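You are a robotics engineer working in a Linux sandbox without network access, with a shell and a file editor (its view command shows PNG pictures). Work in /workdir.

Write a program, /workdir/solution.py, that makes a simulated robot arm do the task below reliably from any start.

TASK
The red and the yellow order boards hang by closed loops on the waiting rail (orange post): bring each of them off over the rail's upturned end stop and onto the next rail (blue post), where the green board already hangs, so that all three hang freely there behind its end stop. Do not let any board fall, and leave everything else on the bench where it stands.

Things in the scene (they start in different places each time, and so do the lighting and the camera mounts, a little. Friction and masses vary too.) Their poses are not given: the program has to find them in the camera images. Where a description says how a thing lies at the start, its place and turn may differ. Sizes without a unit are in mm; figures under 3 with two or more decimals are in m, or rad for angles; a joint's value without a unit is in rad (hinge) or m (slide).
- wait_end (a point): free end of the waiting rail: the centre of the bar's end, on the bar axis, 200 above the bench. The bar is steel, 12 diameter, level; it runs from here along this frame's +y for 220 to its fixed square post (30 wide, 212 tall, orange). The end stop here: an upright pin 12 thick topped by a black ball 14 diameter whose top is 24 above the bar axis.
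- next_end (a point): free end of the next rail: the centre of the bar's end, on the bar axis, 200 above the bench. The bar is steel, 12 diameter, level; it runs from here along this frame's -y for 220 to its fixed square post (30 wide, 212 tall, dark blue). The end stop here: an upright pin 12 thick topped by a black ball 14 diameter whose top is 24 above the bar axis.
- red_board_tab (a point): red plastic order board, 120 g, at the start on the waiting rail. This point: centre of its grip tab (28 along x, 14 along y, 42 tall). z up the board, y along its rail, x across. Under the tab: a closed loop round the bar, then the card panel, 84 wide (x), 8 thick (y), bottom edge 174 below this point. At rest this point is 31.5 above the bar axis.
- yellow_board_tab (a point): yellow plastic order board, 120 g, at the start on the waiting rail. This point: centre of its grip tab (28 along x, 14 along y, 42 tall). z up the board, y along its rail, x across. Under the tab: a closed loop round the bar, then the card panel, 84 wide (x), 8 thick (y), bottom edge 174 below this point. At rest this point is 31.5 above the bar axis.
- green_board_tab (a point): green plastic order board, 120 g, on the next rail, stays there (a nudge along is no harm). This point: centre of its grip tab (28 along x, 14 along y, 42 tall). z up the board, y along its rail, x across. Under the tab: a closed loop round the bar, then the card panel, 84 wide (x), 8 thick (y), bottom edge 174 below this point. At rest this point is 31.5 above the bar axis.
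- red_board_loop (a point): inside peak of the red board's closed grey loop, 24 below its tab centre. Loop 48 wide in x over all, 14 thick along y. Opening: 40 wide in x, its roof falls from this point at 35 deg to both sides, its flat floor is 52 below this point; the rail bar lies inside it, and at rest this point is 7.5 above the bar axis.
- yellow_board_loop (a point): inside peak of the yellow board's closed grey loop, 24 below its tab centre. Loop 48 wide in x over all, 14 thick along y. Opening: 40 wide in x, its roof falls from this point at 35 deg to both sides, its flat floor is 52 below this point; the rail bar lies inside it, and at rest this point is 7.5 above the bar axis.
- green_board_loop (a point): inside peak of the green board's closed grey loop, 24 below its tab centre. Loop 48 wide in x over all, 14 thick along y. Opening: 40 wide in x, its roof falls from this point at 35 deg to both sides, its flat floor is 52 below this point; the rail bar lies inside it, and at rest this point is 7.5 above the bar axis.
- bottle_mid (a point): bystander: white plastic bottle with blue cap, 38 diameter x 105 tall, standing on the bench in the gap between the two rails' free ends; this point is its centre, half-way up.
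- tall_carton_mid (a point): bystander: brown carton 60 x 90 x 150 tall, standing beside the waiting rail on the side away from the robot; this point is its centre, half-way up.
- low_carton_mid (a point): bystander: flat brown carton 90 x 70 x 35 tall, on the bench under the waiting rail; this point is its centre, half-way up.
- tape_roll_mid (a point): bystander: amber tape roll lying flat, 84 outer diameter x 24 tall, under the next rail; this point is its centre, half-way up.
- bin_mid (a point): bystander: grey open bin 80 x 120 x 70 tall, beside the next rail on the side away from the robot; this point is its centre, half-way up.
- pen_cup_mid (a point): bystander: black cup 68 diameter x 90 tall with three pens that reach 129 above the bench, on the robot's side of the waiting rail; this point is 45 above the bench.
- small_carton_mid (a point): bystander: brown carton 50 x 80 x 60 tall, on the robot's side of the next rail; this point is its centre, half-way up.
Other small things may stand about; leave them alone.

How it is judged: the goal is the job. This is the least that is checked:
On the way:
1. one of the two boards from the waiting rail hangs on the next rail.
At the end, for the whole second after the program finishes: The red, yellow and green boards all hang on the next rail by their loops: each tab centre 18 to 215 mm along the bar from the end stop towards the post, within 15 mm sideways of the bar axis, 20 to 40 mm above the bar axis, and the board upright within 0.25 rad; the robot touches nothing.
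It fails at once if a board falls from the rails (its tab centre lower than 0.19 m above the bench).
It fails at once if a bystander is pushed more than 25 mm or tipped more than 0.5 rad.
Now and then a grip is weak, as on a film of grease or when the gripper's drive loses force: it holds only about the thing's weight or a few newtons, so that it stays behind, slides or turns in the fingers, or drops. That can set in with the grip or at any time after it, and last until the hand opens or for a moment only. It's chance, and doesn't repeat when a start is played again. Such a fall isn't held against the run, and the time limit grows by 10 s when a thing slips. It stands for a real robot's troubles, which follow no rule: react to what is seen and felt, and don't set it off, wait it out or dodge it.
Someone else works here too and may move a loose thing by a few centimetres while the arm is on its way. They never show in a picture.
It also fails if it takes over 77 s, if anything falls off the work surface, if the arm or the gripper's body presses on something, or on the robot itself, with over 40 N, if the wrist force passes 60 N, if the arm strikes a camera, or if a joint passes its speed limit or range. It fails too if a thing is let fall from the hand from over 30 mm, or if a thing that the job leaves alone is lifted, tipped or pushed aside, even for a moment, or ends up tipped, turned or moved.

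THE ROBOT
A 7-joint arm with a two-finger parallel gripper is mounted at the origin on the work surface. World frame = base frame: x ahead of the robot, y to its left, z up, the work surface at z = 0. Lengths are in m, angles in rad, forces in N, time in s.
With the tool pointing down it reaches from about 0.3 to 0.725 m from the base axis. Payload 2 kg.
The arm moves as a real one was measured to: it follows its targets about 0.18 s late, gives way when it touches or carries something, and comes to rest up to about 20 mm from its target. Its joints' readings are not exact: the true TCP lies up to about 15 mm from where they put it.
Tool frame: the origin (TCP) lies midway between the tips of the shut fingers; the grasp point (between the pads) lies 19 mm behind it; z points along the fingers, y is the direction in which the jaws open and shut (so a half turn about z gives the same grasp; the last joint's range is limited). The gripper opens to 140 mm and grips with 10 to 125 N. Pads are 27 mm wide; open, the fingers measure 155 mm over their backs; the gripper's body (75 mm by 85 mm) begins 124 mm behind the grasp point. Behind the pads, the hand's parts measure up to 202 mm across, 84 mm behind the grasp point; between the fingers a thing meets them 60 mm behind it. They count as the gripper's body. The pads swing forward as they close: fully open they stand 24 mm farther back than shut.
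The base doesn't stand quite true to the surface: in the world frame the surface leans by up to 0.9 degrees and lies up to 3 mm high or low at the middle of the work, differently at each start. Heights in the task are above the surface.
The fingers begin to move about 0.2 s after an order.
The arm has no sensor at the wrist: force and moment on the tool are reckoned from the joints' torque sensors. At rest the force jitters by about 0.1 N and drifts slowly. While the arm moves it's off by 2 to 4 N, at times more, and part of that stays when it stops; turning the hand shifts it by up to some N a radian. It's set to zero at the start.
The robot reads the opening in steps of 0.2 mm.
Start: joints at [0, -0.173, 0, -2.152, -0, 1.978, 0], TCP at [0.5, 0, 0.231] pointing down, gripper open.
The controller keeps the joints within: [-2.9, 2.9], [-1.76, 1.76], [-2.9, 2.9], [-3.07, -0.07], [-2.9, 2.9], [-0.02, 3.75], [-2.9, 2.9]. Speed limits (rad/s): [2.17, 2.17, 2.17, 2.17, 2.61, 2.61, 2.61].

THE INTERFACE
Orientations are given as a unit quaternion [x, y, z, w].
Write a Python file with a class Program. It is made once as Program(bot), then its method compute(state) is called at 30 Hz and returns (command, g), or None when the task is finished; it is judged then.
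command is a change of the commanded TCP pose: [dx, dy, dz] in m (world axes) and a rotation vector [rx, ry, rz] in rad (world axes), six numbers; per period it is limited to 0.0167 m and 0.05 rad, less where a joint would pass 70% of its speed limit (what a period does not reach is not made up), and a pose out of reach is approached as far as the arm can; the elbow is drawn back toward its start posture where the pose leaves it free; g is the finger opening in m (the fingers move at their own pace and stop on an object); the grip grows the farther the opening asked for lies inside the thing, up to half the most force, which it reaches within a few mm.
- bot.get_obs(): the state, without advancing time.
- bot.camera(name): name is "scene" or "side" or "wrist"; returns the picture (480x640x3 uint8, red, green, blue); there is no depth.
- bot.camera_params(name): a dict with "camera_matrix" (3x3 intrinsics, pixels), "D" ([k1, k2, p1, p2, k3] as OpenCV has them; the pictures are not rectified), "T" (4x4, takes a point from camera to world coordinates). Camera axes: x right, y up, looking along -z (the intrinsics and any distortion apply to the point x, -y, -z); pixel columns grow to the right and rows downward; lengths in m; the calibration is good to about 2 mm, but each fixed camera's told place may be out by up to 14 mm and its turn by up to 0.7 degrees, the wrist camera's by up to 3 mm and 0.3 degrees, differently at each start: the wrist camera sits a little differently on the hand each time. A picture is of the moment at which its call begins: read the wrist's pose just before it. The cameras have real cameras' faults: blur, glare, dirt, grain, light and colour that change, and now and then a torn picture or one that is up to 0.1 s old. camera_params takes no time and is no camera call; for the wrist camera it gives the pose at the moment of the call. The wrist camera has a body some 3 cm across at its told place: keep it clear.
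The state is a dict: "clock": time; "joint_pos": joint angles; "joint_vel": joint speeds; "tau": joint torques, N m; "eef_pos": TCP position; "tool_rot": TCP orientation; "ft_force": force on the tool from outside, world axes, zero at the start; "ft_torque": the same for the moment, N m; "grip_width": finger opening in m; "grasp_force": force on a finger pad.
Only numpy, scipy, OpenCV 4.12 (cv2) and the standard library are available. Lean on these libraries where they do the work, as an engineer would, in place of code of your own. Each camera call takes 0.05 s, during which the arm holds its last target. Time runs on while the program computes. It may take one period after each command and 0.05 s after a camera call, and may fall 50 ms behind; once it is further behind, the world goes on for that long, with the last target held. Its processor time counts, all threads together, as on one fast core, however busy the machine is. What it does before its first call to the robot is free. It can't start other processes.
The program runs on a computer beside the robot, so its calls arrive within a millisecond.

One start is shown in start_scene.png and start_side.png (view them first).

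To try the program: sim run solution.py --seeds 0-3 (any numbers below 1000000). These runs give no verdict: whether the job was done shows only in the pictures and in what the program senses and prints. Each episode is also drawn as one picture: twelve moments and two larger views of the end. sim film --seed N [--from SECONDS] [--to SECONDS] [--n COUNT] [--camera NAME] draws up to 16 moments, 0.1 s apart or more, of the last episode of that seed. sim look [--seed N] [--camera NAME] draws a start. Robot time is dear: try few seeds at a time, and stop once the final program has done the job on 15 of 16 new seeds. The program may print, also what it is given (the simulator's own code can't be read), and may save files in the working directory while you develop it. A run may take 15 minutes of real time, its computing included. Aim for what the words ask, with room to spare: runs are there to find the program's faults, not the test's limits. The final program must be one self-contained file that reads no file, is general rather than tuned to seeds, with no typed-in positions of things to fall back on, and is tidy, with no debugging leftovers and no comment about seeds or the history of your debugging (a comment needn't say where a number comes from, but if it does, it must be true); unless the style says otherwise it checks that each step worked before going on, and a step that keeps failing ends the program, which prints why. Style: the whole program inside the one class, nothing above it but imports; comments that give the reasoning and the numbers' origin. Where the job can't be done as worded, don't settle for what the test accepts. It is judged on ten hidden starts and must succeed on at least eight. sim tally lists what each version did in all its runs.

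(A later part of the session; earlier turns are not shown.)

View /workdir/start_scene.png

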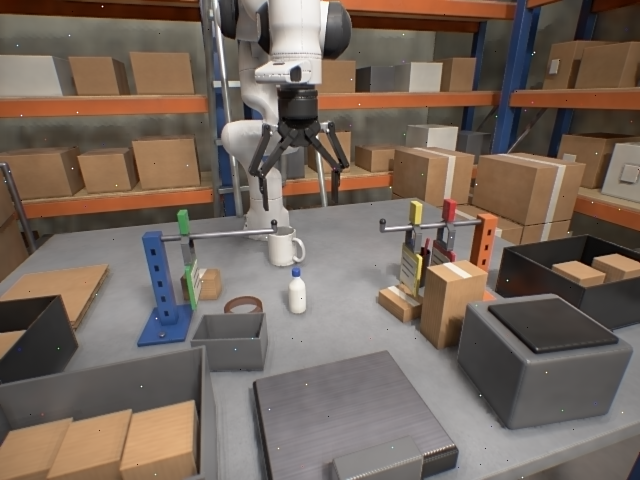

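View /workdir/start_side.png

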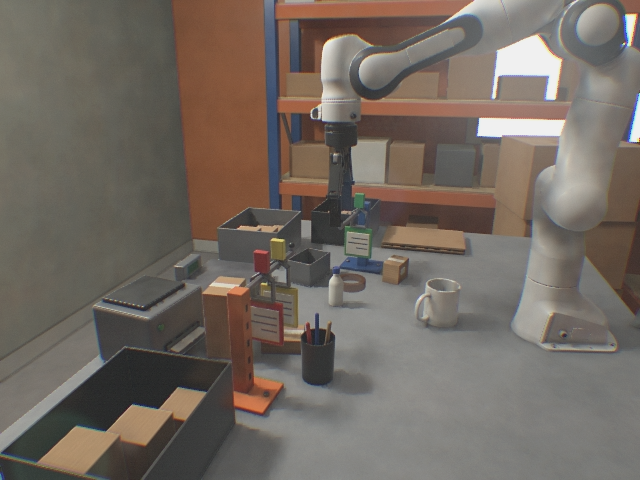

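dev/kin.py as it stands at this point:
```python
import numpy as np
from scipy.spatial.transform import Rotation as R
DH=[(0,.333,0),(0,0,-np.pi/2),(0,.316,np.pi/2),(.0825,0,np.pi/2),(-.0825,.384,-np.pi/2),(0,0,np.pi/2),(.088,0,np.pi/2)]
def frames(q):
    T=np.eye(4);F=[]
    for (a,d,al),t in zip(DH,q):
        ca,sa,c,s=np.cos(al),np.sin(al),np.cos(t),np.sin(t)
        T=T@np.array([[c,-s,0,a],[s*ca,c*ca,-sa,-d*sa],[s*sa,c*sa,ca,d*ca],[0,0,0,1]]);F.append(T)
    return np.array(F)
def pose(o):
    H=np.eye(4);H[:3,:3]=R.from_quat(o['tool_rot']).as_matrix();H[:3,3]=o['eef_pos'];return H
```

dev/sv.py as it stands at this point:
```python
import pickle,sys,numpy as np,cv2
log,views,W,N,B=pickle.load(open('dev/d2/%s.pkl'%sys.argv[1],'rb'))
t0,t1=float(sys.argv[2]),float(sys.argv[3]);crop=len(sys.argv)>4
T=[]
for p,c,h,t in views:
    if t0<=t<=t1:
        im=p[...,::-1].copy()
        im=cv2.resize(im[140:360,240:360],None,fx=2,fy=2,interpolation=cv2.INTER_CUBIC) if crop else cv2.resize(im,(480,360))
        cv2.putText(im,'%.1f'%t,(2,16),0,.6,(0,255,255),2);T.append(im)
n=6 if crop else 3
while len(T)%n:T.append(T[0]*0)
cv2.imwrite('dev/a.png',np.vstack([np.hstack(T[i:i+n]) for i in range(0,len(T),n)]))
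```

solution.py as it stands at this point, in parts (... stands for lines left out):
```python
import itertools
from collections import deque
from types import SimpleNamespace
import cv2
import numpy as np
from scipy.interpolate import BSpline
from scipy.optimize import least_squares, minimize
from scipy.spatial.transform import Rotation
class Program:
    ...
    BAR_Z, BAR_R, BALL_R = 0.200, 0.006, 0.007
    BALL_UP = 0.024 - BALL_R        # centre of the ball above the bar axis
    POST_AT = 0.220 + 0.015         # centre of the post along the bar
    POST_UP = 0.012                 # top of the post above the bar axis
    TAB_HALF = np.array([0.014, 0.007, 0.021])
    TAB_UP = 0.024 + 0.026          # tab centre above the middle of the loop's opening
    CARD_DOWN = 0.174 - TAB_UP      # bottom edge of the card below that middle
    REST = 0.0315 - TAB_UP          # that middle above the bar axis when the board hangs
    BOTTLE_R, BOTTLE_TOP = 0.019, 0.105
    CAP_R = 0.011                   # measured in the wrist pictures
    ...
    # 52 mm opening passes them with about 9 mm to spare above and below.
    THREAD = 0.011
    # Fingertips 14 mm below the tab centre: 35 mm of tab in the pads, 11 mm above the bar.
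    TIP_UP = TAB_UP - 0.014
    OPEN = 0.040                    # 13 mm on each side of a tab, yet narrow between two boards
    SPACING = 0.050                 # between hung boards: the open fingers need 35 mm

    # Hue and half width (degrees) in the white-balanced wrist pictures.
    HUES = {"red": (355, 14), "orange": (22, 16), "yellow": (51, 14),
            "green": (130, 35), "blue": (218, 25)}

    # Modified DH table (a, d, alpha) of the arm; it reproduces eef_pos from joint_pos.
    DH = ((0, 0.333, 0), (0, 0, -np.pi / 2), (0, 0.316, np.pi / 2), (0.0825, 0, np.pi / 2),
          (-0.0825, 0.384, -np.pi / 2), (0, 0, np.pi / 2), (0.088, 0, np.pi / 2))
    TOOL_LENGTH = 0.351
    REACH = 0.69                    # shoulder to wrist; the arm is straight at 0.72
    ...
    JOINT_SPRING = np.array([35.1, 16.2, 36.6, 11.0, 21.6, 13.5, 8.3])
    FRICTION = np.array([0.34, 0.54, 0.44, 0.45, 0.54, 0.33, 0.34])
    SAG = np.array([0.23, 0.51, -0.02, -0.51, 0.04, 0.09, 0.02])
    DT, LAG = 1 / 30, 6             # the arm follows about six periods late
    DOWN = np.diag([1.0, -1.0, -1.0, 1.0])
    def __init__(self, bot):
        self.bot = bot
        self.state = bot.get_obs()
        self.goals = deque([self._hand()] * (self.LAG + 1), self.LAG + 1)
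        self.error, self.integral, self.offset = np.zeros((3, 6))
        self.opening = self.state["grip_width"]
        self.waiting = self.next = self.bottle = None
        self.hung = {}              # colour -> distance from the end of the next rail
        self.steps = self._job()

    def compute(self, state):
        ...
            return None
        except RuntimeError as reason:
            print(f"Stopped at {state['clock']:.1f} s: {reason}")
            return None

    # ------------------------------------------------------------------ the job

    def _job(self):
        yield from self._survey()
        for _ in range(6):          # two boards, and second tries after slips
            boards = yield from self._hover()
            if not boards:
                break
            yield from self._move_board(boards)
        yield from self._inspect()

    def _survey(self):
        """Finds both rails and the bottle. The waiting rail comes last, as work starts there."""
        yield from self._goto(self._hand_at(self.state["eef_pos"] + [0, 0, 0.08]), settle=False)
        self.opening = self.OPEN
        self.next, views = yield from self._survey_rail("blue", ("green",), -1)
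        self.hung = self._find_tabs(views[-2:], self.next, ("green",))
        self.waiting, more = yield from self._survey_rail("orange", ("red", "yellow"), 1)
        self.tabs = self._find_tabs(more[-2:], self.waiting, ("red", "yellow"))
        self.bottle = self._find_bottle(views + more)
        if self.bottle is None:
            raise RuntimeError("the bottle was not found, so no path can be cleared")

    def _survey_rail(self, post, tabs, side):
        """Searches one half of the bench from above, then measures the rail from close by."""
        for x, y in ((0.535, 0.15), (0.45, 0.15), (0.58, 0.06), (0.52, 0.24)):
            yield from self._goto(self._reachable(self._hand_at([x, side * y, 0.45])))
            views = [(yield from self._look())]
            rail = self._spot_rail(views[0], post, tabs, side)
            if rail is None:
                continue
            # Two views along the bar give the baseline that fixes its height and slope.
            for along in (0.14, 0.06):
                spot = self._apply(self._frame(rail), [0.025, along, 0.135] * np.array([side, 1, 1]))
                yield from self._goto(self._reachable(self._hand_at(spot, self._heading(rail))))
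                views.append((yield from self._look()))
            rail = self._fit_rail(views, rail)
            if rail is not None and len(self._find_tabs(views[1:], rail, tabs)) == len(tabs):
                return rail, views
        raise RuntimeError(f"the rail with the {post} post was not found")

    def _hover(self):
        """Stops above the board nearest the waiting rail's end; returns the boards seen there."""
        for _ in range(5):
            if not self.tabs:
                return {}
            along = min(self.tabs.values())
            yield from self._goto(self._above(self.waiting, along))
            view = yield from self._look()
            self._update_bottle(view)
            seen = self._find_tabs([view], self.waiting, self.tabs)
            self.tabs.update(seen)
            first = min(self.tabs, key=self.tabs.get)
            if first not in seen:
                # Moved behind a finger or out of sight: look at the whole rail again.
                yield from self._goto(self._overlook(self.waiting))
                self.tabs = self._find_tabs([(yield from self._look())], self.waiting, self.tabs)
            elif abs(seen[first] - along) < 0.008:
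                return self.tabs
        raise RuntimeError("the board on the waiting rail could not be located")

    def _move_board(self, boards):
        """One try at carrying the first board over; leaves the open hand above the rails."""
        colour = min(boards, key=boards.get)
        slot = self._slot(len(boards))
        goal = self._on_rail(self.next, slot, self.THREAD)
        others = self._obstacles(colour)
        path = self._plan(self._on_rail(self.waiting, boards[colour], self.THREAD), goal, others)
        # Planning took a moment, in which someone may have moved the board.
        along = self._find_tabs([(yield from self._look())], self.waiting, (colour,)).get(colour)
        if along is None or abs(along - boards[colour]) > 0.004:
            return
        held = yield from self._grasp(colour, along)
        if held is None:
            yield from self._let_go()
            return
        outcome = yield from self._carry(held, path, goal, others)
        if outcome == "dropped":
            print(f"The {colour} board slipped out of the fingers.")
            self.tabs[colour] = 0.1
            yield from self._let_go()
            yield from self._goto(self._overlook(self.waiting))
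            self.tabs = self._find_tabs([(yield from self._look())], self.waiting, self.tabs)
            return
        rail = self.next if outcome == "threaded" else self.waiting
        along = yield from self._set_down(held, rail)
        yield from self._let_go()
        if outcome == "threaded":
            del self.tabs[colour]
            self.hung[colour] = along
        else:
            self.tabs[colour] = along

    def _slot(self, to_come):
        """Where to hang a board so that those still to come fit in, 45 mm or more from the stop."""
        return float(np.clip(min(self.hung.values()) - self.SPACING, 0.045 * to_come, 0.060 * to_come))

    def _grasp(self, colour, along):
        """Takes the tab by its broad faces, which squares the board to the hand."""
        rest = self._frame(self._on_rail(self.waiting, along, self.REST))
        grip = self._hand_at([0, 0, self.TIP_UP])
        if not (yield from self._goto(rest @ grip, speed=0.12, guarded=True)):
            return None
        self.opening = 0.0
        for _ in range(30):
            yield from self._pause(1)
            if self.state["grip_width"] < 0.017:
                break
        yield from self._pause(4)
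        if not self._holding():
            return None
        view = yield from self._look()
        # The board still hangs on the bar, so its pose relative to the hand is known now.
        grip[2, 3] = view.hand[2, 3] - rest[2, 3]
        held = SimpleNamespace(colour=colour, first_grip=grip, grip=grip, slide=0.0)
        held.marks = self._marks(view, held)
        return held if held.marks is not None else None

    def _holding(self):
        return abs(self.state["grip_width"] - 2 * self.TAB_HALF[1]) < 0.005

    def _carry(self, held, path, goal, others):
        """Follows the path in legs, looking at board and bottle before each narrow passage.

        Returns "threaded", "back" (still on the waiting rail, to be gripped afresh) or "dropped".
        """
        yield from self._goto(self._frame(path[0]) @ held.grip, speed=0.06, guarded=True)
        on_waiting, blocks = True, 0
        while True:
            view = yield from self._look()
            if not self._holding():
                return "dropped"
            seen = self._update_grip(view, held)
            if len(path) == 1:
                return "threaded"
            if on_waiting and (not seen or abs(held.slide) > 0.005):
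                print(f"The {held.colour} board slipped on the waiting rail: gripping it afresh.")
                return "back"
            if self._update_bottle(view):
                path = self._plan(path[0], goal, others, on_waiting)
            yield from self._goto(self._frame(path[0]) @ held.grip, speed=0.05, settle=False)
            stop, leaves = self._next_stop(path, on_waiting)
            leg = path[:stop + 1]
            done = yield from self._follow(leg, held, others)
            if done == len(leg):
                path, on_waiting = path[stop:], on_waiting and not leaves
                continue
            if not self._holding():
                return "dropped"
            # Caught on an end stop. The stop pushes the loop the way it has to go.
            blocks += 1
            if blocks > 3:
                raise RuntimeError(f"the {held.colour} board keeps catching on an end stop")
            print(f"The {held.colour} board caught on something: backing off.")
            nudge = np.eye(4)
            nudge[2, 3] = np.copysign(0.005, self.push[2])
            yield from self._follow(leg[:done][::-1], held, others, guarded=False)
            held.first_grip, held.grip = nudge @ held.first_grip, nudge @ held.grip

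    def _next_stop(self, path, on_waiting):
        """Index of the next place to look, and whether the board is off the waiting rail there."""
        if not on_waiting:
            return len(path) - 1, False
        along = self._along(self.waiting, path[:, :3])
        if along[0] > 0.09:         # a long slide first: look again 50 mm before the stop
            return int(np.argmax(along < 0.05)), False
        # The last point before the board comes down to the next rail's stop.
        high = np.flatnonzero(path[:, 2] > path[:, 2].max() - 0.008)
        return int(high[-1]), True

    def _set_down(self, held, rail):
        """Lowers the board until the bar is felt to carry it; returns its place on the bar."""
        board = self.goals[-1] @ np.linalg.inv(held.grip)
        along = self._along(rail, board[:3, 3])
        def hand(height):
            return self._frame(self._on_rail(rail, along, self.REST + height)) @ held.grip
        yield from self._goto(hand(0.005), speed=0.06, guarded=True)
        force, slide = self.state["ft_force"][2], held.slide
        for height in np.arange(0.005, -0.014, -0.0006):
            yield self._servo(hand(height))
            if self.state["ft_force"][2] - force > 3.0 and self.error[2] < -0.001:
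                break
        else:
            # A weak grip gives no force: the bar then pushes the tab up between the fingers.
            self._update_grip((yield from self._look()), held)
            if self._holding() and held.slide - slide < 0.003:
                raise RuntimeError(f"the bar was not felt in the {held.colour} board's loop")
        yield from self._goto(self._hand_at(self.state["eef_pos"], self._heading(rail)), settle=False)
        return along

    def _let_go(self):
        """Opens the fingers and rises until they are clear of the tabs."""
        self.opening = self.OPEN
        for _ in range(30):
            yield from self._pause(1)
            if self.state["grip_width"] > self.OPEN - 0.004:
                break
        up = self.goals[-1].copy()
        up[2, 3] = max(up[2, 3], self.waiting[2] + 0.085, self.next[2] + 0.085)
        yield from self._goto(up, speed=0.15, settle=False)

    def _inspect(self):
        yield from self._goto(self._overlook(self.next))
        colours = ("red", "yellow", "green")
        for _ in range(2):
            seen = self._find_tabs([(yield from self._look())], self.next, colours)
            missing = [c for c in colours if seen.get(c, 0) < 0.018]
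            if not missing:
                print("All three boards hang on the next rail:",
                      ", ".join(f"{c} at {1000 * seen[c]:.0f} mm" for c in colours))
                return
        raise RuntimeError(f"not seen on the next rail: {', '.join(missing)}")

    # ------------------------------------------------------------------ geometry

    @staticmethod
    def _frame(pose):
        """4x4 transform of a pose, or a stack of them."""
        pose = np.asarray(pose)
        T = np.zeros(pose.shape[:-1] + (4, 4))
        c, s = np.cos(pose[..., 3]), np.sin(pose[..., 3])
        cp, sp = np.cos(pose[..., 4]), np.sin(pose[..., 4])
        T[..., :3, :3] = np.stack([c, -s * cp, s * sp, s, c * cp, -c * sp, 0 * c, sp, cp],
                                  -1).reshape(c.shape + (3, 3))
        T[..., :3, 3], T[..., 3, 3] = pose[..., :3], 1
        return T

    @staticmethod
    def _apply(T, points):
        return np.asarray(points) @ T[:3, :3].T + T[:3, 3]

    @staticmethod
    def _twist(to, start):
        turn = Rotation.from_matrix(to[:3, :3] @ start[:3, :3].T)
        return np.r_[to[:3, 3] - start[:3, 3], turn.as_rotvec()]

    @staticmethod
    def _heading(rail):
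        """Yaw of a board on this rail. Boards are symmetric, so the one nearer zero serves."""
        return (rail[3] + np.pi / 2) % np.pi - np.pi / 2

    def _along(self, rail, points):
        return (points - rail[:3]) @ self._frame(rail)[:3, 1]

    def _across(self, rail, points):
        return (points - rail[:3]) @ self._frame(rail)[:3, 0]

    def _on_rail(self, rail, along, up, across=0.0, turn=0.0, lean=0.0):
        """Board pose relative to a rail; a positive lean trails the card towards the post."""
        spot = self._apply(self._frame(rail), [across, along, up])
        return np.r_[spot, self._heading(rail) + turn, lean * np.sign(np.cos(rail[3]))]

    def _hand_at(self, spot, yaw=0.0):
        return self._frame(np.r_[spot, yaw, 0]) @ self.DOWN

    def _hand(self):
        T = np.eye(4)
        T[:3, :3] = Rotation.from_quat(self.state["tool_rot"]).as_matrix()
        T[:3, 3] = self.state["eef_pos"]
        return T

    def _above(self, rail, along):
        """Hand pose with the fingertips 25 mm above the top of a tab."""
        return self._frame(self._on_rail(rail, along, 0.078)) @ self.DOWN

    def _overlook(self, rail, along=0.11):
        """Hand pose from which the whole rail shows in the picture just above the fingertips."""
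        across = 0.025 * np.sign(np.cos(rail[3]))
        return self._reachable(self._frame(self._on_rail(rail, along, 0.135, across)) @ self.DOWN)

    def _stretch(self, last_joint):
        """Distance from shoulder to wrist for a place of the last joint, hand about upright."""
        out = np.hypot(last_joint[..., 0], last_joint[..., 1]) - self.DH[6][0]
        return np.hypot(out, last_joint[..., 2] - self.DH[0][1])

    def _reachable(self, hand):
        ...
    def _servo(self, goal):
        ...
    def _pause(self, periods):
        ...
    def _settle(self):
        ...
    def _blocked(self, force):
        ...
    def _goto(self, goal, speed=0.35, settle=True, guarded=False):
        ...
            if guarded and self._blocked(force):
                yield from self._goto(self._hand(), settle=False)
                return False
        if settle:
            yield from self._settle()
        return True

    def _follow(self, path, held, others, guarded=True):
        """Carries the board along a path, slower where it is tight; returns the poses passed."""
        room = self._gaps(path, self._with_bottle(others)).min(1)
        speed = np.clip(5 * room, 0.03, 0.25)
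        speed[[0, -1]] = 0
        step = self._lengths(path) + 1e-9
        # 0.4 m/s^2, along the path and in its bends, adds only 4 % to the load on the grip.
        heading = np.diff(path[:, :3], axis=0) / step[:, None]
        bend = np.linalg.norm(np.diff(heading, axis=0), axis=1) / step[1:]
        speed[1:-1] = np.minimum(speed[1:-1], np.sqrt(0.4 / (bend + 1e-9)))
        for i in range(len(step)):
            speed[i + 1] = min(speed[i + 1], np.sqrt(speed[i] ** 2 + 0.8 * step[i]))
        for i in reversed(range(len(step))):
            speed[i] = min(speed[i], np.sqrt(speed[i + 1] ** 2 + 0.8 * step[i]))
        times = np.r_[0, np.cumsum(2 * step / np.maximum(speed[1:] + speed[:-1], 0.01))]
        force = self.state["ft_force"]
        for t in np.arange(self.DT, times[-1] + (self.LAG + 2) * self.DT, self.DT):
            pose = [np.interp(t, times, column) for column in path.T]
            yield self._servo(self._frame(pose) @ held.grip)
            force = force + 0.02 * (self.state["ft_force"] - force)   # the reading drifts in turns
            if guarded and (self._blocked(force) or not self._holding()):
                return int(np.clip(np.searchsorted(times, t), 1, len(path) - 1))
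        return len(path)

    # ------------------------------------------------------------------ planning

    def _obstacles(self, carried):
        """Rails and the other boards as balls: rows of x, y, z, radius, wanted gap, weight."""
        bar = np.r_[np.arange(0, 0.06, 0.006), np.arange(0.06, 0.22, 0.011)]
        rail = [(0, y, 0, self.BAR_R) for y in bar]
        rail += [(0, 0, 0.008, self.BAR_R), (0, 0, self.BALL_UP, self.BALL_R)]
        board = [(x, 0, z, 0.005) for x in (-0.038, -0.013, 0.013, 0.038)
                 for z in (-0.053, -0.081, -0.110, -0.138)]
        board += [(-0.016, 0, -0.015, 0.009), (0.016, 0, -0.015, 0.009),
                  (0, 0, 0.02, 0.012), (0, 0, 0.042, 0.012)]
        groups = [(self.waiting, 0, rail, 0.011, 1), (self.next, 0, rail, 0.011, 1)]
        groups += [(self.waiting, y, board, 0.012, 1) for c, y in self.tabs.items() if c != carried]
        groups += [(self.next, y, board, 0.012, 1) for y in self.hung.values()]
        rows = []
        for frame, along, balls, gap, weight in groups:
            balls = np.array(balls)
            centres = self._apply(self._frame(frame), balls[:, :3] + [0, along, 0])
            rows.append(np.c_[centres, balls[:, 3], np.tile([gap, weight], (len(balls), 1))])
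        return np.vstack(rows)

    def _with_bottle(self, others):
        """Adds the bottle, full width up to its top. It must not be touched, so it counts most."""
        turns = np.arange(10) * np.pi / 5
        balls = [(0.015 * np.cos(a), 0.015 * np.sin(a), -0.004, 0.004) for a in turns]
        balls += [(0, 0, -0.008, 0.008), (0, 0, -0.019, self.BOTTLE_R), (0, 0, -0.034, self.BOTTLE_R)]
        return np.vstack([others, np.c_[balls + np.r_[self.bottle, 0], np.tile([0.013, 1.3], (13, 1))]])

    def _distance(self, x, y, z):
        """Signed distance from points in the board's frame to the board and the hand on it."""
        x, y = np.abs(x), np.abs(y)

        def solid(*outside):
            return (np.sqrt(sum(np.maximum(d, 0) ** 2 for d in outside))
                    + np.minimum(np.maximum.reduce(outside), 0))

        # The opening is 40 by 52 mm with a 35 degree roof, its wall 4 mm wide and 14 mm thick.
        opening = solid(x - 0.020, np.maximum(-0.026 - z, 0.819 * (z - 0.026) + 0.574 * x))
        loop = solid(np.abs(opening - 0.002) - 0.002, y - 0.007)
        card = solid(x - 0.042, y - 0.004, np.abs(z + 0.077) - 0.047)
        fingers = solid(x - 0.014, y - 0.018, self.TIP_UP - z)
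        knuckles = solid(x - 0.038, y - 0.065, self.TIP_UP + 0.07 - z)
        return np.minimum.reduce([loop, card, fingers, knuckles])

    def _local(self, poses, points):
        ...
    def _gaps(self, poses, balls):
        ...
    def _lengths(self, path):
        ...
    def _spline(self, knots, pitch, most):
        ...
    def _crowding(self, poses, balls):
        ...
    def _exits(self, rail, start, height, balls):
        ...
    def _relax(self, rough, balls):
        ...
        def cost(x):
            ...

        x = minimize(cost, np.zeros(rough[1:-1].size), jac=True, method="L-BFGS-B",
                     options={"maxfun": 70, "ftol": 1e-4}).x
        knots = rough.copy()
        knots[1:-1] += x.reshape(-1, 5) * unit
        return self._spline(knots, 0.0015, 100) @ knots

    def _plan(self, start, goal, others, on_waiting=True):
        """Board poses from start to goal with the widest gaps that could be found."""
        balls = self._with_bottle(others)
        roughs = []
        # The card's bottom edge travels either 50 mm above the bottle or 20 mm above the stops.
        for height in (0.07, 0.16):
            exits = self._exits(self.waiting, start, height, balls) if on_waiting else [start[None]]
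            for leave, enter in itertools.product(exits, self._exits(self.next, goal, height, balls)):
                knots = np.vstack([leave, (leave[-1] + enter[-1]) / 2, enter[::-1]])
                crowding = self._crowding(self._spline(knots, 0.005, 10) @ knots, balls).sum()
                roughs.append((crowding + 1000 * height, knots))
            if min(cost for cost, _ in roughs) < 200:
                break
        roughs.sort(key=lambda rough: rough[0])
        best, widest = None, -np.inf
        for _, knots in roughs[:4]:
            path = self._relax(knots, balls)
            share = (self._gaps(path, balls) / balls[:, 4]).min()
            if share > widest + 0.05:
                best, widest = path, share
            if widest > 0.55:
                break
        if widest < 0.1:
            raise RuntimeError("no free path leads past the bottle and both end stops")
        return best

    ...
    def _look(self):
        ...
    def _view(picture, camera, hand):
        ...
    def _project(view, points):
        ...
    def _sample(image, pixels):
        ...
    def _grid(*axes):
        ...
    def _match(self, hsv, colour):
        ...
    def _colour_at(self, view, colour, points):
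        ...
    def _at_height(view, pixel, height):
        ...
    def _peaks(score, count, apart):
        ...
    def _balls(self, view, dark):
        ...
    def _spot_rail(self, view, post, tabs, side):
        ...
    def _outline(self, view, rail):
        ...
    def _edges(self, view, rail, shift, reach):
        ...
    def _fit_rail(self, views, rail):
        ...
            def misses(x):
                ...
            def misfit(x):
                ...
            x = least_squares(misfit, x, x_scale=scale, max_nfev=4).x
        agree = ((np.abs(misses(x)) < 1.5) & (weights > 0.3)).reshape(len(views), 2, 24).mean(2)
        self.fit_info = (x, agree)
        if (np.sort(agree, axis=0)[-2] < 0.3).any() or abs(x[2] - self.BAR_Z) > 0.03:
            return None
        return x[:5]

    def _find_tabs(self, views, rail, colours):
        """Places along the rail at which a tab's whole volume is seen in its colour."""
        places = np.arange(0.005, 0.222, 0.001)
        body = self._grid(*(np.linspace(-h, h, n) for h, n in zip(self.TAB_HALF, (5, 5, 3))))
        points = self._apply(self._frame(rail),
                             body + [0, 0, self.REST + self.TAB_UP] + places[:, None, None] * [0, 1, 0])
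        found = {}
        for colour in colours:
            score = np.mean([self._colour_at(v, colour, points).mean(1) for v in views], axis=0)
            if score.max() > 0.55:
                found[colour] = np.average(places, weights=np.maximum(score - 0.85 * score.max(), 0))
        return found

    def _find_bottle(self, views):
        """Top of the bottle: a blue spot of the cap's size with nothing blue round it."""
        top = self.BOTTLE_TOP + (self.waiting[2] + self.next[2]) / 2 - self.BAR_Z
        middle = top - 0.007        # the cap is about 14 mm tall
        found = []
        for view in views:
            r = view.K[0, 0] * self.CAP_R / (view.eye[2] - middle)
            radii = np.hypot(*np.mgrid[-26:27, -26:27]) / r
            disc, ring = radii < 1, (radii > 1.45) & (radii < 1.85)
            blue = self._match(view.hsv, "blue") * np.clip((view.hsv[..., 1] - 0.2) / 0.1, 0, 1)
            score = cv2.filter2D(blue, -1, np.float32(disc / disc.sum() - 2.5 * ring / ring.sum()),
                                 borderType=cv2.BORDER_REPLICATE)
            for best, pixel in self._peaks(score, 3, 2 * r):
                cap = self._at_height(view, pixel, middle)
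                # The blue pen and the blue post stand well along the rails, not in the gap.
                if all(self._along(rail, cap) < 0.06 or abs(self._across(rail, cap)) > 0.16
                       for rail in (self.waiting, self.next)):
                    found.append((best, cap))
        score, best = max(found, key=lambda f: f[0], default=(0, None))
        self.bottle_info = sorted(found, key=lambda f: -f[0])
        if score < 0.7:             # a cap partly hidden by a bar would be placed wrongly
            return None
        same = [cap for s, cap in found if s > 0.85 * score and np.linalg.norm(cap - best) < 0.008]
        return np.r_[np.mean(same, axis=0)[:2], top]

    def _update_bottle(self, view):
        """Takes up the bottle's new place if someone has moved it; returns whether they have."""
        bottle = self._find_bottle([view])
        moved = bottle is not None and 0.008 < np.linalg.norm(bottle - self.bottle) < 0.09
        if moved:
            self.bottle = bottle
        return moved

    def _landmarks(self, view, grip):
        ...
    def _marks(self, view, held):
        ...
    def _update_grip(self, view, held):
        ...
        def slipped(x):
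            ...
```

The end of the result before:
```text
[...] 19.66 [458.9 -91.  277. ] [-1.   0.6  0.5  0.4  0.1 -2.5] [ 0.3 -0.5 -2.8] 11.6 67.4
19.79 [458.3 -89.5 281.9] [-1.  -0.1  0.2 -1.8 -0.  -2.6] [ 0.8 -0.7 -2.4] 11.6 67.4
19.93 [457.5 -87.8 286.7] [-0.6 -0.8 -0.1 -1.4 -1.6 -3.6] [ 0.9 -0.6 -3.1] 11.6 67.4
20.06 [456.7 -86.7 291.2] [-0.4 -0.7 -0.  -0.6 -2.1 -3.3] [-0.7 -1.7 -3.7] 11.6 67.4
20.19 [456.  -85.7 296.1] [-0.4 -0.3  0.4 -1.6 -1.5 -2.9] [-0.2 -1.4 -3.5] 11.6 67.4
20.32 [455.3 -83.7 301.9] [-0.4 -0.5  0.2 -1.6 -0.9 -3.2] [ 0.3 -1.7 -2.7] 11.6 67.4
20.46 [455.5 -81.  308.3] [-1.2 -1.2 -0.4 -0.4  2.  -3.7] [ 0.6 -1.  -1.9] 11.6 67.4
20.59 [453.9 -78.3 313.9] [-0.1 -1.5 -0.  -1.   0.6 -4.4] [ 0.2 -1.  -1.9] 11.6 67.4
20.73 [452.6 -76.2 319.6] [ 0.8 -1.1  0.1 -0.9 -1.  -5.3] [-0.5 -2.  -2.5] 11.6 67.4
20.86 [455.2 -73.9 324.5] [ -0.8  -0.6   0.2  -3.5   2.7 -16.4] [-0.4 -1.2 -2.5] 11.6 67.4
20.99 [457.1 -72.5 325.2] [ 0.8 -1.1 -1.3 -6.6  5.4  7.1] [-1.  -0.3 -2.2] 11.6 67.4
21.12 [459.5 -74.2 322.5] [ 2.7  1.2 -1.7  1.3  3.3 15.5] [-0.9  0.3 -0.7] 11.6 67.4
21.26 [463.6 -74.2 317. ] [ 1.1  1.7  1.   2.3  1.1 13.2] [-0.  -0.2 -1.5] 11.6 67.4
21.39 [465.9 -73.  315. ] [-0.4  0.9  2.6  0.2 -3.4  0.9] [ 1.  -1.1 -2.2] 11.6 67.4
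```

```bash
cd /workdir && cat > dev/t5.py <<'E'
import sys;sys.path[:0]=['dev','.']
import pickle,glob,os,time,numpy as np,cv2
from solution import Program
from kin import pose
v=Program.__new__(Program);T=[]
for f in sorted(glob.glob('dev/d1/*.pkl'),key=os.path.getmtime):
    log,shots=pickle.load(open(f,'rb')); w=[v._view(s[3],s[2],pose(s[1])) for s in shots if s[0]=='wrist'][1:]
    r=v._spot_rail(w[2],'orange',('red','yellow'),1);v._fit_rail(w[2:],r);r=v.fit_info[0][:5];r[4]=0
    x,y=np.mgrid[-200:200,-100:260]/1e3;z=np.where(x>0,-.05,-.11)
    im=(v._sample(w[2].rgb,v._project(w[2],v._apply(v._frame(r),np.stack([x,y,z],-1))))[...,::-1]*255).clip(0,255).astype(np.uint8).copy()
    for k in range(0,400,50):
        im[k,::3]=(0,255,0);
    im[::3,::50]=(0,255,0);im[200]=0;im[:,100]=0
    T.append(im)
cv2.imwrite('dev/a.png',np.vstack([np.hstack(T[:4]),np.hstack(T[4:])]))
E
python3 dev/t5.py; python3 dev/sv.py 1.17461 0 11; cp dev/a.png dev/b.png; python3 dev/t5.py
```

View /workdir/dev/a.png

View /workdir/dev/b.png

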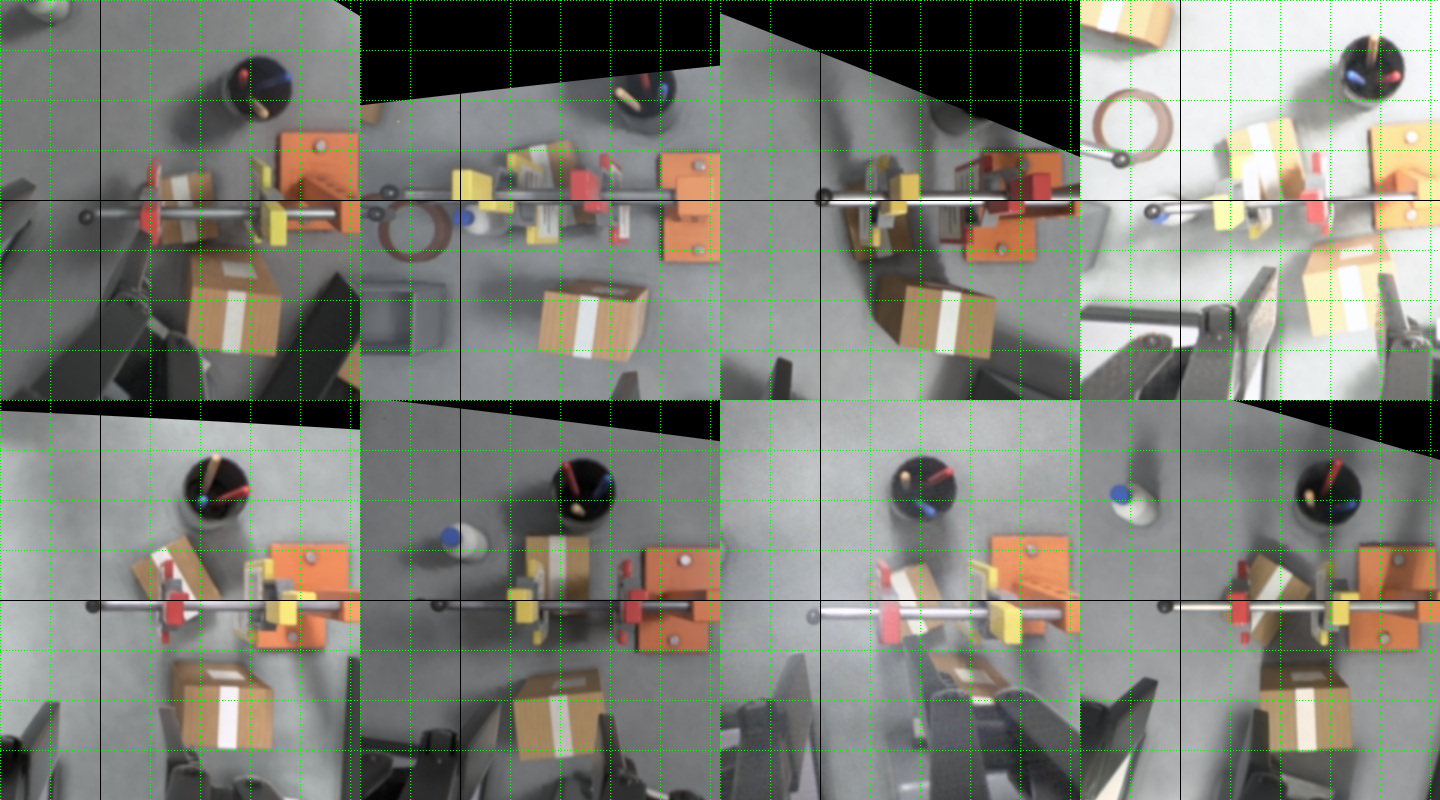

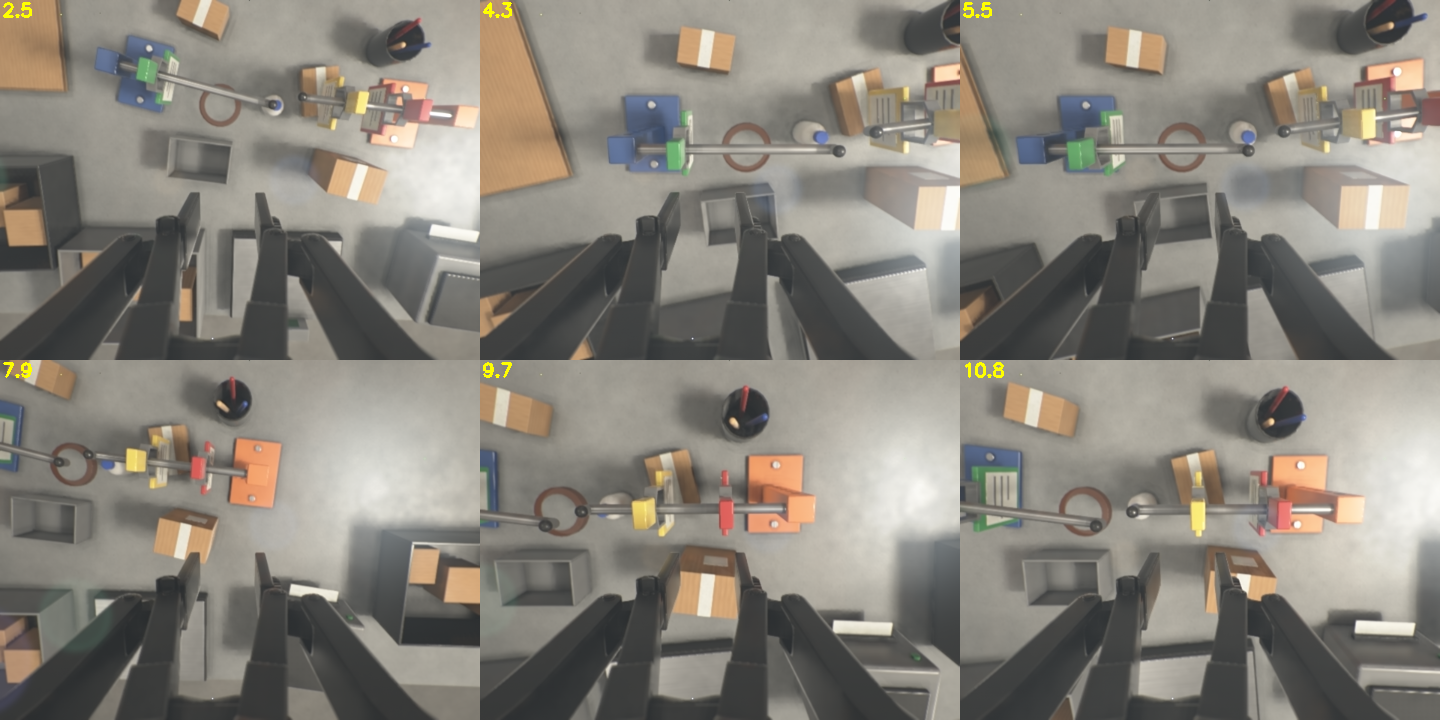

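```bash
cd /workdir && cp solution.py dev/sol_v1.py && python3 - <<'E'
s=open('solution.py').read()
def cut(a,b,new):
    global s
    i=s.index(a);j=s.index(b,i) if b else len(s)
    s=s[:i]+new+s[j:]
s=s.replace('''        self.waiting = self.next = self.bottle = None
        self.hung = {}              # colour -> distance from the end of the next rail
''','''        self.push = np.zeros(3)
        # A rail has a pose and boards: {colour: distance from the bar's end}.
        self.waiting = self.next = self.bottle = None
''')
cut('    def _job(self):','    # ------------------------------------------------------------------ geometry','''    def _job(self):
        yield from self._survey()
        for _ in range(8):          # two boards, the final check, and second tries after slips
            nearest = min(self.next.boards, key=self.next.boards.get)
            room = 0.025 + 0.04 * len(self.waiting.boards)
            if nearest != "green" and self.next.boards[nearest] < room:
                yield from self._move_board(self.next)      # it slipped just behind the stop
            elif self.waiting.boards:
                yield from self._move_board(self.waiting)
            else:
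                yield from self._take_stock(self.next, self.BOARDS)
                missing = [colour for colour in self.BOARDS if colour not in self.next.boards]
                if missing:
                    raise RuntimeError(f"not seen on the next rail: {', '.join(missing)}")
                if min(self.next.boards.values()) > 0.025:
                    print("All three boards hang on the next rail:", ", ".join(
                        f"{colour} at {1000 * at:.0f} mm" for colour, at in self.next.boards.items()))
                    return
        raise RuntimeError("too many tries at gripping and carrying a board have failed")

    def _survey(self):
        """Finds both rails and the bottle. The waiting rail comes last, as work starts there."""
        yield from self._goto(self._hand_at(self.state["eef_pos"] + [0, 0, 0.08]), settle=False)
        self.opening = self.OPEN
        self.next, views = yield from self._survey_rail("blue", ("green",), -1)
        self.waiting, more = yield from self._survey_rail("orange", ("red", "yellow"), 1)
        self.bottle = self._find_bottle(views + more)
        # A bar may hide the cap from all of these views, but not from both sides of it.
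        for across in (-0.04, 0.13):
            if self.bottle is not None:
                return
            gap = (self.waiting.pose[:3] + self.next.pose[:3]) / 2
            yield from self._goto(self._reachable(self._hand_at(gap + [across, 0, 0.18])))
            self.bottle = self._find_bottle([(yield from self._look())])
        if self.bottle is None:
            raise RuntimeError("the bottle was not found, so no path can be cleared")

    def _survey_rail(self, post, colours, side):
        """Searches one half of the bench from above, then measures the rail from close by."""
        # Each of these views covers about 0.3 by 0.7 m; together, all that the arm can reach.
        for x, y in ((0.535, 0.15), (0.45, 0.15), (0.58, 0.06), (0.52, 0.24)):
            yield from self._goto(self._reachable(self._hand_at([x, side * y, 0.45])))
            views = [(yield from self._look())]
            rail = SimpleNamespace(pose=self._spot_rail(views[0], post, colours, side))
            if rail.pose is None:
                continue
            # Two views along the bar give the baseline that fixes its height and slope.
            for along in (0.14, 0.06):
                yield from self._goto(self._overlook(rail, along))
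                views.append((yield from self._look()))
            rail.pose = self._fit_rail(views, rail.pose)
            if rail.pose is not None:
                rail.boards = self._find_tabs(views[1:], rail, colours)
                if len(rail.boards) == len(colours):
                    return rail, views
        raise RuntimeError(f"the rail with the {post} post and its boards was not found")

    def _take_stock(self, rail, colours):
        """Looks afresh at which of these boards hang on a rail; twice if one seems to be gone."""
        rail.boards = {}
        for along in (0.10, 0.05):
            yield from self._goto(self._overlook(rail, along))
            rail.boards.update(self._find_tabs([(yield from self._look())], rail, colours))
            if len(rail.boards) == len(colours):
                break

    def _hover(self, rail):
        """Stops above the board nearest the rail's end and returns its colour.

        Someone may have moved the boards, so it goes on until that board is seen where expected.
        """
        for _ in range(5):
            if not rail.boards:
                return None
            along = min(rail.boards.values())
            # The fingertips stay 25 mm above the tabs.
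            yield from self._goto(self._frame(self._on_rail(rail, along, 0.078)) @ self.DOWN)
            view = yield from self._look()
            self._notice_changes(view)
            seen = self._find_tabs([view], rail, rail.boards)
            rail.boards.update(seen)
            colour = min(rail.boards, key=rail.boards.get)
            if colour not in seen:
                yield from self._take_stock(rail, tuple(rail.boards))
            elif abs(seen[colour] - along) < 0.008:
                return colour
        raise RuntimeError("the board to be gripped could not be located")

    def _move_board(self, rail):
        """One try at taking a rail's first board to its place; leaves the hand open and clear."""
        colour = yield from self._hover(rail)
        if colour is None:
            return
        along = rail.boards[colour]
        path = self._plan(self._on_rail(rail, along, self.THREAD), colour, rail)
        # Planning took a moment, in which the board may have been moved.
        seen = self._find_tabs([(yield from self._look())], rail, (colour,))
        if abs(seen.get(colour, np.inf) - along) > 0.004:
            return
        held = yield from self._grasp(rail, colour)
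        if held is None:
            print(f"No firm grip on the {colour} board: trying again.")
            yield from self._let_go()
            return
        del rail.boards[colour]
        rail = yield from self._carry(held, path, rail)
        if rail is not None and (yield from self._set_down(held, rail)):
            yield from self._let_go()
            return
        print(f"The {colour} board slipped out of the fingers: looking for it on the rails.")
        yield from self._let_go()
        for rail in sorted((self.waiting, self.next),
                           key=lambda rail: -self._along(rail, self.state["eef_pos"])):
            yield from self._take_stock(rail, (*rail.boards, colour))
            if colour in rail.boards:
                return
        print(f"The {colour} board has fallen; it is left where it lies.")

    def _grasp(self, rail, colour):
        """Takes the tab by its broad faces, which squares the board to the hand."""
        along = rail.boards[colour]
        rest = self._frame(self._on_rail(rail, along, self.REST))
        # Close to the stop, the outer finger has to stay above its ball.
        grip = self._hand_at([0, 0, self.TIP_UP + (0.011 if along < 0.04 else 0)])
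        if not (yield from self._goto(rest @ grip, speed=0.12, guarded=True)):
            return None
        self.opening = 0.0
        for _ in range(30):
            yield from self._pause(1)
            if self.state["grip_width"] < 0.017:
                break
        yield from self._pause(3)
        view = yield from self._look()
        # The board still hangs on the bar, so its pose relative to the hand is known now.
        grip[2, 3] = view.hand[2, 3] - rest[2, 3]
        held = SimpleNamespace(colour=colour, first_grip=grip, grip=grip, slide=0.0, turn=0.0)
        return held if self._firm() and self._learn_grip(view, held) else None

    def _holding(self):
        return abs(self.state["grip_width"] - 2 * self.TAB_HALF[1]) < 0.005

    def _firm(self):
        """A sound grip reads about 60 N; one that let the board slide read 6 N."""
        return self._holding() and self.state["grasp_force"] > 25

    def _carry(self, held, path, rail):
        """Follows the path in legs, looking at board and bottle before each narrow passage.

        Returns the rail on which to set the board down, or None if it has left the fingers.
        While the board is on the waiting rail, a doubtful grip is given up and taken afresh.
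        """
        yield from self._goto(self._frame(path[0]) @ held.grip, speed=0.06, guarded=True)
        catches = 0
        while len(path) > 1:
            view = yield from self._look()
            if not self._holding():
                return None
            seen = self._update_grip(view, held)
            if rail is self.waiting and not (seen and self._firm() and abs(held.slide) < 0.005):
                print(f"The grip on the {held.colour} board is weak: setting it back.")
                return rail
            if self._notice_changes(view):
                path = self._plan(path[0], held.colour, rail)
            yield from self._goto(self._frame(path[0]) @ held.grip, speed=0.05, settle=False)
            stop, reached = self._next_stop(path, rail)
            leg = path[:stop + 1]
            done, trouble = yield from self._follow(leg, held, rail is self.waiting)
            if not trouble:
                path, rail = path[stop:], reached
                continue
            if not self._holding():
                return None
            # An end stop that the loop catches on pushes it the way it has to go.
            nudge = self._frame([0, 0, np.copysign(0.005, self.push[2]), 0, 0])
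            yield from self._follow(leg[:done][::-1], held, guarded=False)
            if trouble == "caught":
                catches += 1
                if catches > 3:
                    raise RuntimeError(f"the {held.colour} board keeps catching on an end stop")
                print(f"The {held.colour} board caught on something and was drawn back.")
                held.first_grip, held.grip = nudge @ held.first_grip, nudge @ held.grip
        self._update_grip((yield from self._look()), held)
        return self.next if self._holding() else None

    def _next_stop(self, path, rail):
        """Index of the next place to look, and the rail the board is on there (or None)."""
        if rail is not self.waiting:
            return len(path) - 1, self.next
        along = self._along(rail, path[:, :3])
        if along[0] > 0.09:         # a long slide first: look again 50 mm before the stop
            return int(np.argmax(along < 0.05)), rail
        # The last point before the board comes down to the next rail's stop.
        return int(np.flatnonzero(path[:, 2] > path[:, 2].max() - 0.008)[-1]), None

    def _set_down(self, held, rail):
        """Lowers the board until the bar is felt to carry it; False if it has left the fingers."""
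        along = self._along(rail, (self.goals[-1] @ np.linalg.inv(held.grip))[:3, 3])

        def hand(height):
            return self._frame(self._on_rail(rail, along, self.REST + height)) @ held.grip

        yield from self._goto(hand(0.005), speed=0.06, guarded=True)
        force, slide = self.state["ft_force"][2], held.slide
        for height in np.arange(0.005, -0.017, -0.0006):
            yield self._servo(hand(height))
            # On the bar the arm stalls and the force rises by 4 N or more.
            if self.state["ft_force"][2] - force > 2.5 and self.error[2] < -0.002:
                break
        else:
            # A weak grip gives no force: the bar then pushes the tab up between the pads.
            self._update_grip((yield from self._look()), held)
            if not self._holding():
                return False
            if rail is self.next and held.slide - slide < 0.003:
                raise RuntimeError(f"the bar was not felt in the {held.colour} board's loop")
        yield from self._goto(self._hand(), settle=False)
        rail.boards[held.colour] = along
        return True

    def _let_go(self):
        """Opens the fingers and rises until they are 30 mm above the tabs."""
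        self.opening = self.OPEN
        for _ in range(30):
            yield from self._pause(1)
            if self.state["grip_width"] > self.OPEN - 0.004:
                break
        up = self.goals[-1].copy()
        up[2, 3] = max(up[2, 3], self.waiting.pose[2] + 0.083, self.next.pose[2] + 0.083)
        yield from self._goto(up, speed=0.15, settle=False)

''')
cut('''    @staticmethod
    def _heading''','    def _hand_at','''    def _along(self, rail, points):
        return (points - rail.pose[:3]) @ self._frame(rail.pose)[:3, 1]

    def _across(self, rail, points):
        return (points - rail.pose[:3]) @ self._frame(rail.pose)[:3, 0]

    def _on_rail(self, rail, along, up, across=0.0, turn=0.0, lean=0.0):
        """Board pose relative to a rail; a positive lean trails the card towards the post.

        Boards are symmetric, so of the two possible yaws the one nearer zero is taken. With it
        the camera is on the robot's side, and a positive across leads away from the robot.
        """
        side = np.sign(np.cos(rail.pose[3]))
        spot = self._apply(self._frame(rail.pose), [side * across, along, up])
        return np.r_[spot, np.arctan(np.tan(rail.pose[3])) + turn, side * lean]

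''')
cut('    def _above(','    def _stretch','''    def _overlook(self, rail, along):
        """Hand pose from which the whole rail shows in the picture just above the fingertips."""
        return self._reachable(self._frame(self._on_rail(rail, along, 0.135, 0.025)) @ self.DOWN)

''')
cut('    def _follow(','        speed = np.clip','''    def _follow(self, path, held, on_waiting=False, guarded=True):
        """Carries the board along a path, slower where it is tight.

        Returns the number of poses passed and what stopped it early: "caught", "weak" or None.
        """
        balls = self._obstacles(held.colour)
        room = self._gaps(path, balls[balls[:, 5] >= 1]).min(1)
''')
cut('            if guarded and (self._blocked(force) or','    # ------------------------------------------------------------------ planning','''            # Once the loop is over the stop, going on is as short as going back.
            on_waiting = on_waiting and self._along(self.waiting, pose[:3]) > 0
            weak = not (self._firm() if on_waiting else self._holding())
            if guarded and (self._blocked(force) or weak):
                done = int(np.clip(np.searchsorted(times, t), 1, len(path)))
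                return done, "weak" if weak else "caught"
        return len(path), None

''')
s=s.replace('pose = [np.interp(t, times, column) for column in path.T]','pose = np.array([np.interp(t, times, column) for column in path.T])')
cut('    def _obstacles','    def _distance','''    def _obstacles(self, carried):
        """What the board must miss, as balls: rows of x, y, z, radius, wanted gap, weight."""
        bar = np.r_[np.arange(0, 0.06, 0.006), np.arange(0.06, 0.22, 0.011)]
        steel = [(0, y, 0, self.BAR_R) for y in bar]
        steel += [(0, 0, 0.008, self.BAR_R), (0, 0, self.BALL_UP, self.BALL_R)]
        board = [(x, 0, z, 0.005) for x in (-0.038, -0.013, 0.013, 0.038)     # card, loop, tab
                 for z in (-0.053, -0.081, -0.110, -0.138)]
        board += [(-0.016, 0, -0.015, 0.009), (0.016, 0, -0.015, 0.009),
                  (0, 0, 0.02, 0.012), (0, 0, 0.042, 0.012)]
        # The bottle is taken at its full width up to the top. A rail may be grazed, it may not.
        bottle = [(0.015 * np.cos(a), 0.015 * np.sin(a), -0.004, 0.004) for a in np.arange(10) * np.pi / 5]
        bottle += [(0, 0, -0.008, 0.008), (0, 0, -0.019, self.BOTTLE_R), (0, 0, -0.034, self.BOTTLE_R)]
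        # The tall carton and the pen cup are not located. They stand beside the waiting rail, so
        # both its flanks are shunned up to their height (150 mm), with a low weight.
        flanks = [(x, y, -0.09, 0.04) for x in (-0.112, 0.112) for y in (0.1, 0.14, 0.18)]
        groups = [(np.r_[self.bottle, 0, 0], 0, bottle, 0.013, 1.3),
                  (self.waiting.pose, 0, flanks, 0.010, 0.2)]
        for rail in (self.waiting, self.next):
            groups += [(rail.pose, 0, steel, 0.011, 1)]
            groups += [(rail.pose, y, board, 0.012, 1) for c, y in rail.boards.items() if c != carried]
        rows = []
        for pose, along, balls, gap, weight in groups:
            balls = np.array(balls)
            centres = self._apply(self._frame(pose), balls[:, :3] + [0, along, 0])
            rows.append(np.c_[centres, balls[:, 3], np.tile([gap, weight], (len(balls), 1))])
        return np.vstack(rows)

''')
cut('    def _plan(','        roughs = []','''    def _plan(self, start, colour, rail):
        """Board poses from start (on a rail, or None: in the air) to its place on the next rail."""
        # The place leaves room for the boards still to come, the last 40 to 60 mm from the stop.
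        count = len({colour, *self.waiting.boards})
        behind = min(at for other, at in self.next.boards.items() if other != colour)
        place = np.clip(behind - self.SPACING, 0.04 * count, 0.06 * count)
        goal = self._on_rail(self.next, place, self.THREAD)
        if rail is self.next:
            return np.linspace(start, goal, 40)
        balls = self._obstacles(colour)
        solid = balls[balls[:, 5] >= 1]
''')
s=s.replace("self._exits(self.waiting, start, height, balls) if on_waiting else [start[None]]","[start[None]] if rail is None else self._exits(rail, start, height, balls)")
s=s.replace("share = (self._gaps(path, balls) / balls[:, 4]).min()","share = (self._gaps(path, solid) / solid[:, 4]).min()")
s=s.replace('''        points = self._apply(self._frame(rail),
''','''        points = self._apply(self._frame(rail.pose),
''')
s=s.replace('(self.waiting[2] + self.next[2]) / 2','(self.waiting.pose[2] + self.next.pose[2]) / 2')
s=s.replace('''    # Hue and half''','''    BOARDS = ("red", "yellow", "green")

    # Hue and half''')
cut('    def _update_bottle',None,'''    def _notice_changes(self, view):
        """Takes up the new places of the bottle and the hung boards; True if one was moved."""
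        bottle = self._find_bottle([view])
        # Views of a bottle that has not moved agree within about 6 mm.
        moved = bottle is not None and 0.008 < np.linalg.norm(bottle - self.bottle) < 0.09
        if moved:
            self.bottle = bottle
        for colour, along in self._find_tabs([view], self.next, self.next.boards, 0.85).items():
            if abs(along - self.next.boards[colour]) > 0.012:
                self.next.boards[colour], moved = along, True
        return moved

    def _landmarks(self, view, held, slide=0.0, turn=0.0):
        """Pixels of the held tab's far top edge, its near bottom edge, and the card's near corner.

        The board may have slid up along the fingers and turned about the middle of its tab.
        """
        x = np.array([self.TAB_HALF[0], -self.TAB_HALF[0], -0.042])
        z = np.array([self.TAB_HALF[2], -self.TAB_HALF[2], -0.174])
        c, s = np.cos(turn), np.sin(turn)
        points = np.stack(np.broadcast_arrays(c * x + s * z, 0, c * z - s * x + self.TAB_UP + slide), -1)
        return self._project(view, self._apply(view.hand @ np.linalg.inv(held.first_grip), points))

    def _cues(self, view, held):
        """Picture rows along the gap between the pads, and each landmark's evidence in them."""
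        (u0, v0), _, (u1, v1) = self._landmarks(view, held)
        rows = np.arange(v1 - 70, v0 + 50, 0.5)
        columns = np.interp(rows, [v1, v0], [u1, u0])[:, None] + np.arange(-7, 8)
        rgb = self._sample(view.rgb, np.stack(np.broadcast_arrays(columns, rows[:, None]), -1))
        hsv = cv2.cvtColor(rgb, cv2.COLOR_RGB2HSV)

        def rise(values):
            return np.convolve(np.pad(values, (5, 6), "edge"), np.repeat([1, -1], 6) / 6, "valid")

        onset = rise(np.sort(self._match(hsv, held.colour), axis=1)[:, -5:].mean(1))
        # The tab's top can lie in the fingers' shadow, with little of its colour left. Its far
        # edge is therefore taken as a change of any kind at which even a faint colour ends.
        fade = -rise(self._match(hsv * [1, 2, 1], held.colour).mean(1))
        change = np.linalg.norm([rise(c) for c in np.log(rgb.mean(1) + 0.03).T], axis=0)
        edge = np.tanh(change / 0.5) * (0.4 + 0.6 * np.maximum(fade, 0))
        return rows, np.array([edge, onset, onset])

    def _learn_grip(self, view, held):
        """Notes where the landmarks really show, which takes out the camera mount's error."""
        rows, cues = self._cues(view, held)
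        expected = self._landmarks(view, held)[:, 1]
        cues = cues * (np.abs(rows - expected[:, None]) < 11)     # 3 mm and 0.3 degrees make 9 rows
        held.bias = rows[cues.argmax(1)] - expected
        return cues[1].max() > 0.3

    def _update_grip(self, view, held):
        """Measures how far the board has slid and turned in the fingers; False if it is not seen."""
        rows, cues = self._cues(view, held)
        slide, turn = np.mgrid[-0.036:0.017:0.001, -0.35:0.35:0.01].reshape(2, -1)
        at = self._landmarks(view, held, slide[:, None], turn[:, None])[..., 1] + held.bias
        score = sum(weight * np.interp(at[:, i], rows, cues[i]) for i, weight in enumerate((1, 1, 0.6)))
        # With equal evidence, nothing has moved.
        score -= 0.15 * np.tanh(np.abs(slide - held.slide) / 0.008 + np.abs(turn - held.turn) / 0.15)
        self.grip_score = score.max()
        if score.max() < 0.6:
            return False
        # Up to 2 mm and 0.06 rad is measuring noise.
        slide, turn = slide[score.argmax()], turn[score.argmax()]
        held.slide, held.turn = slide * (abs(slide) > 0.0025), turn * (abs(turn) > 0.06)
        slip, pivot = np.eye(4), np.array([0, 0, self.TAB_UP])
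        slip[:3, :3] = Rotation.from_rotvec([0, held.turn, 0]).as_matrix()
        slip[:3, 3] = pivot - slip[:3, :3] @ pivot + [0, 0, held.slide]
        held.grip = np.linalg.inv(slip) @ held.first_grip
        return True
''')
s=s.replace('def _find_tabs(self, views, rail, colours):','def _find_tabs(self, views, rail, colours, share=0.55):').replace('if score.max() > 0.55:','if score.max() > share:')
open('solution.py','w').write(s)
E
cat > dev/t6.py <<'E'
import sys;sys.path[:0]=['dev','.']
import pickle,glob,os,time,numpy as np,cv2
from types import SimpleNamespace
from solution import Program
np.set_printoptions(precision=1,suppress=True,linewidth=200)
v=Program.__new__(Program)
for f in sorted(glob.glob('dev/d2/*.pkl')):
    log,views,W,N,B=pickle.load(open(f,'rb'));held=None;ck=np.array([l['clock'] for l in log]);print(f)
    for p,c,h,t in views:
        l=log[np.abs(ck-t).argmin()]
        if l['grip_width']>.02: held=None;continue
        vi=v._view(p,c,h)
        if held is None:
            g=v._hand_at([0,0,v.TIP_UP]);best=None
            for col in('red','yellow'):
                hh=SimpleNamespace(colour=col,first_grip=g,grip=g,slide=0,turn=0);r,cu=v._cues(vi,hh)
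                if best is None or cu[1].max()>best[0]:best=(cu[1].max(),hh)
            held=best[1];print('\n  ',held.colour,v._learn_grip(vi,held),held.bias,end=' ')
        else: o=v._update_grip(vi,held);print('| %.2f %.0f %.2f'%(v.grip_score,held.slide*1e3,held.turn),end=' ')
    print()
E
python3 dev/t6.py
```

```text
dev/d2/1.15918.pkl

   yellow True [-3.2  1.2  4. ] | 1.38 0 0.00 | 1.56 0 0.00 | 1.21 -3 -0.00 
   red True [-6.7 -1.3  9.5] | 2.12 0 0.00 | 1.80 0 -0.00 | 2.07 0 0.00 | 1.95 0 0.00 
dev/d2/1.17051.pkl

   red True [1.8 2.7 4. ] | 1.93 0 0.00 | 2.24 0 0.00 | 2.10 -0 0.00 
   yellow True [0.3 1.7 3. ] | 1.84 -31 0.00 
   yellow True [-0.2  1.2  3. ] | 2.17 0 0.00 | 1.74 0 0.00 | 2.24 0 0.00 | 2.20 0 0.00 
dev/d2/1.17461.pkl

   yellow True [-5.7 -0.3  8. ] | 1.78 0 0.00 | 1.69 -3 0.00 | 1.94 -3 -0.00 
   red True [-5.7 -0.8  9. ] | 1.77 0 0.00 | 1.85 0 0.00 
   red True [-5.7  0.7 10.5] | 1.75 0 0.00 | 2.03 0 0.00 | 2.02 0 0.00 | 2.04 0 0.00 | 1.98 0 0.00 
dev/d2/1.17836.pkl

   red True [-3.7 -2.3  9.5] | 2.11 0 0.00 | 2.00 0 0.00 | 1.41 0 0.00 
   yellow True [-6.2 -4.8  0. ] | 1.80 0 0.00 | 1.76 0 0.00 | 1.86 0 -0.00 | 1.65 0 0.00
```

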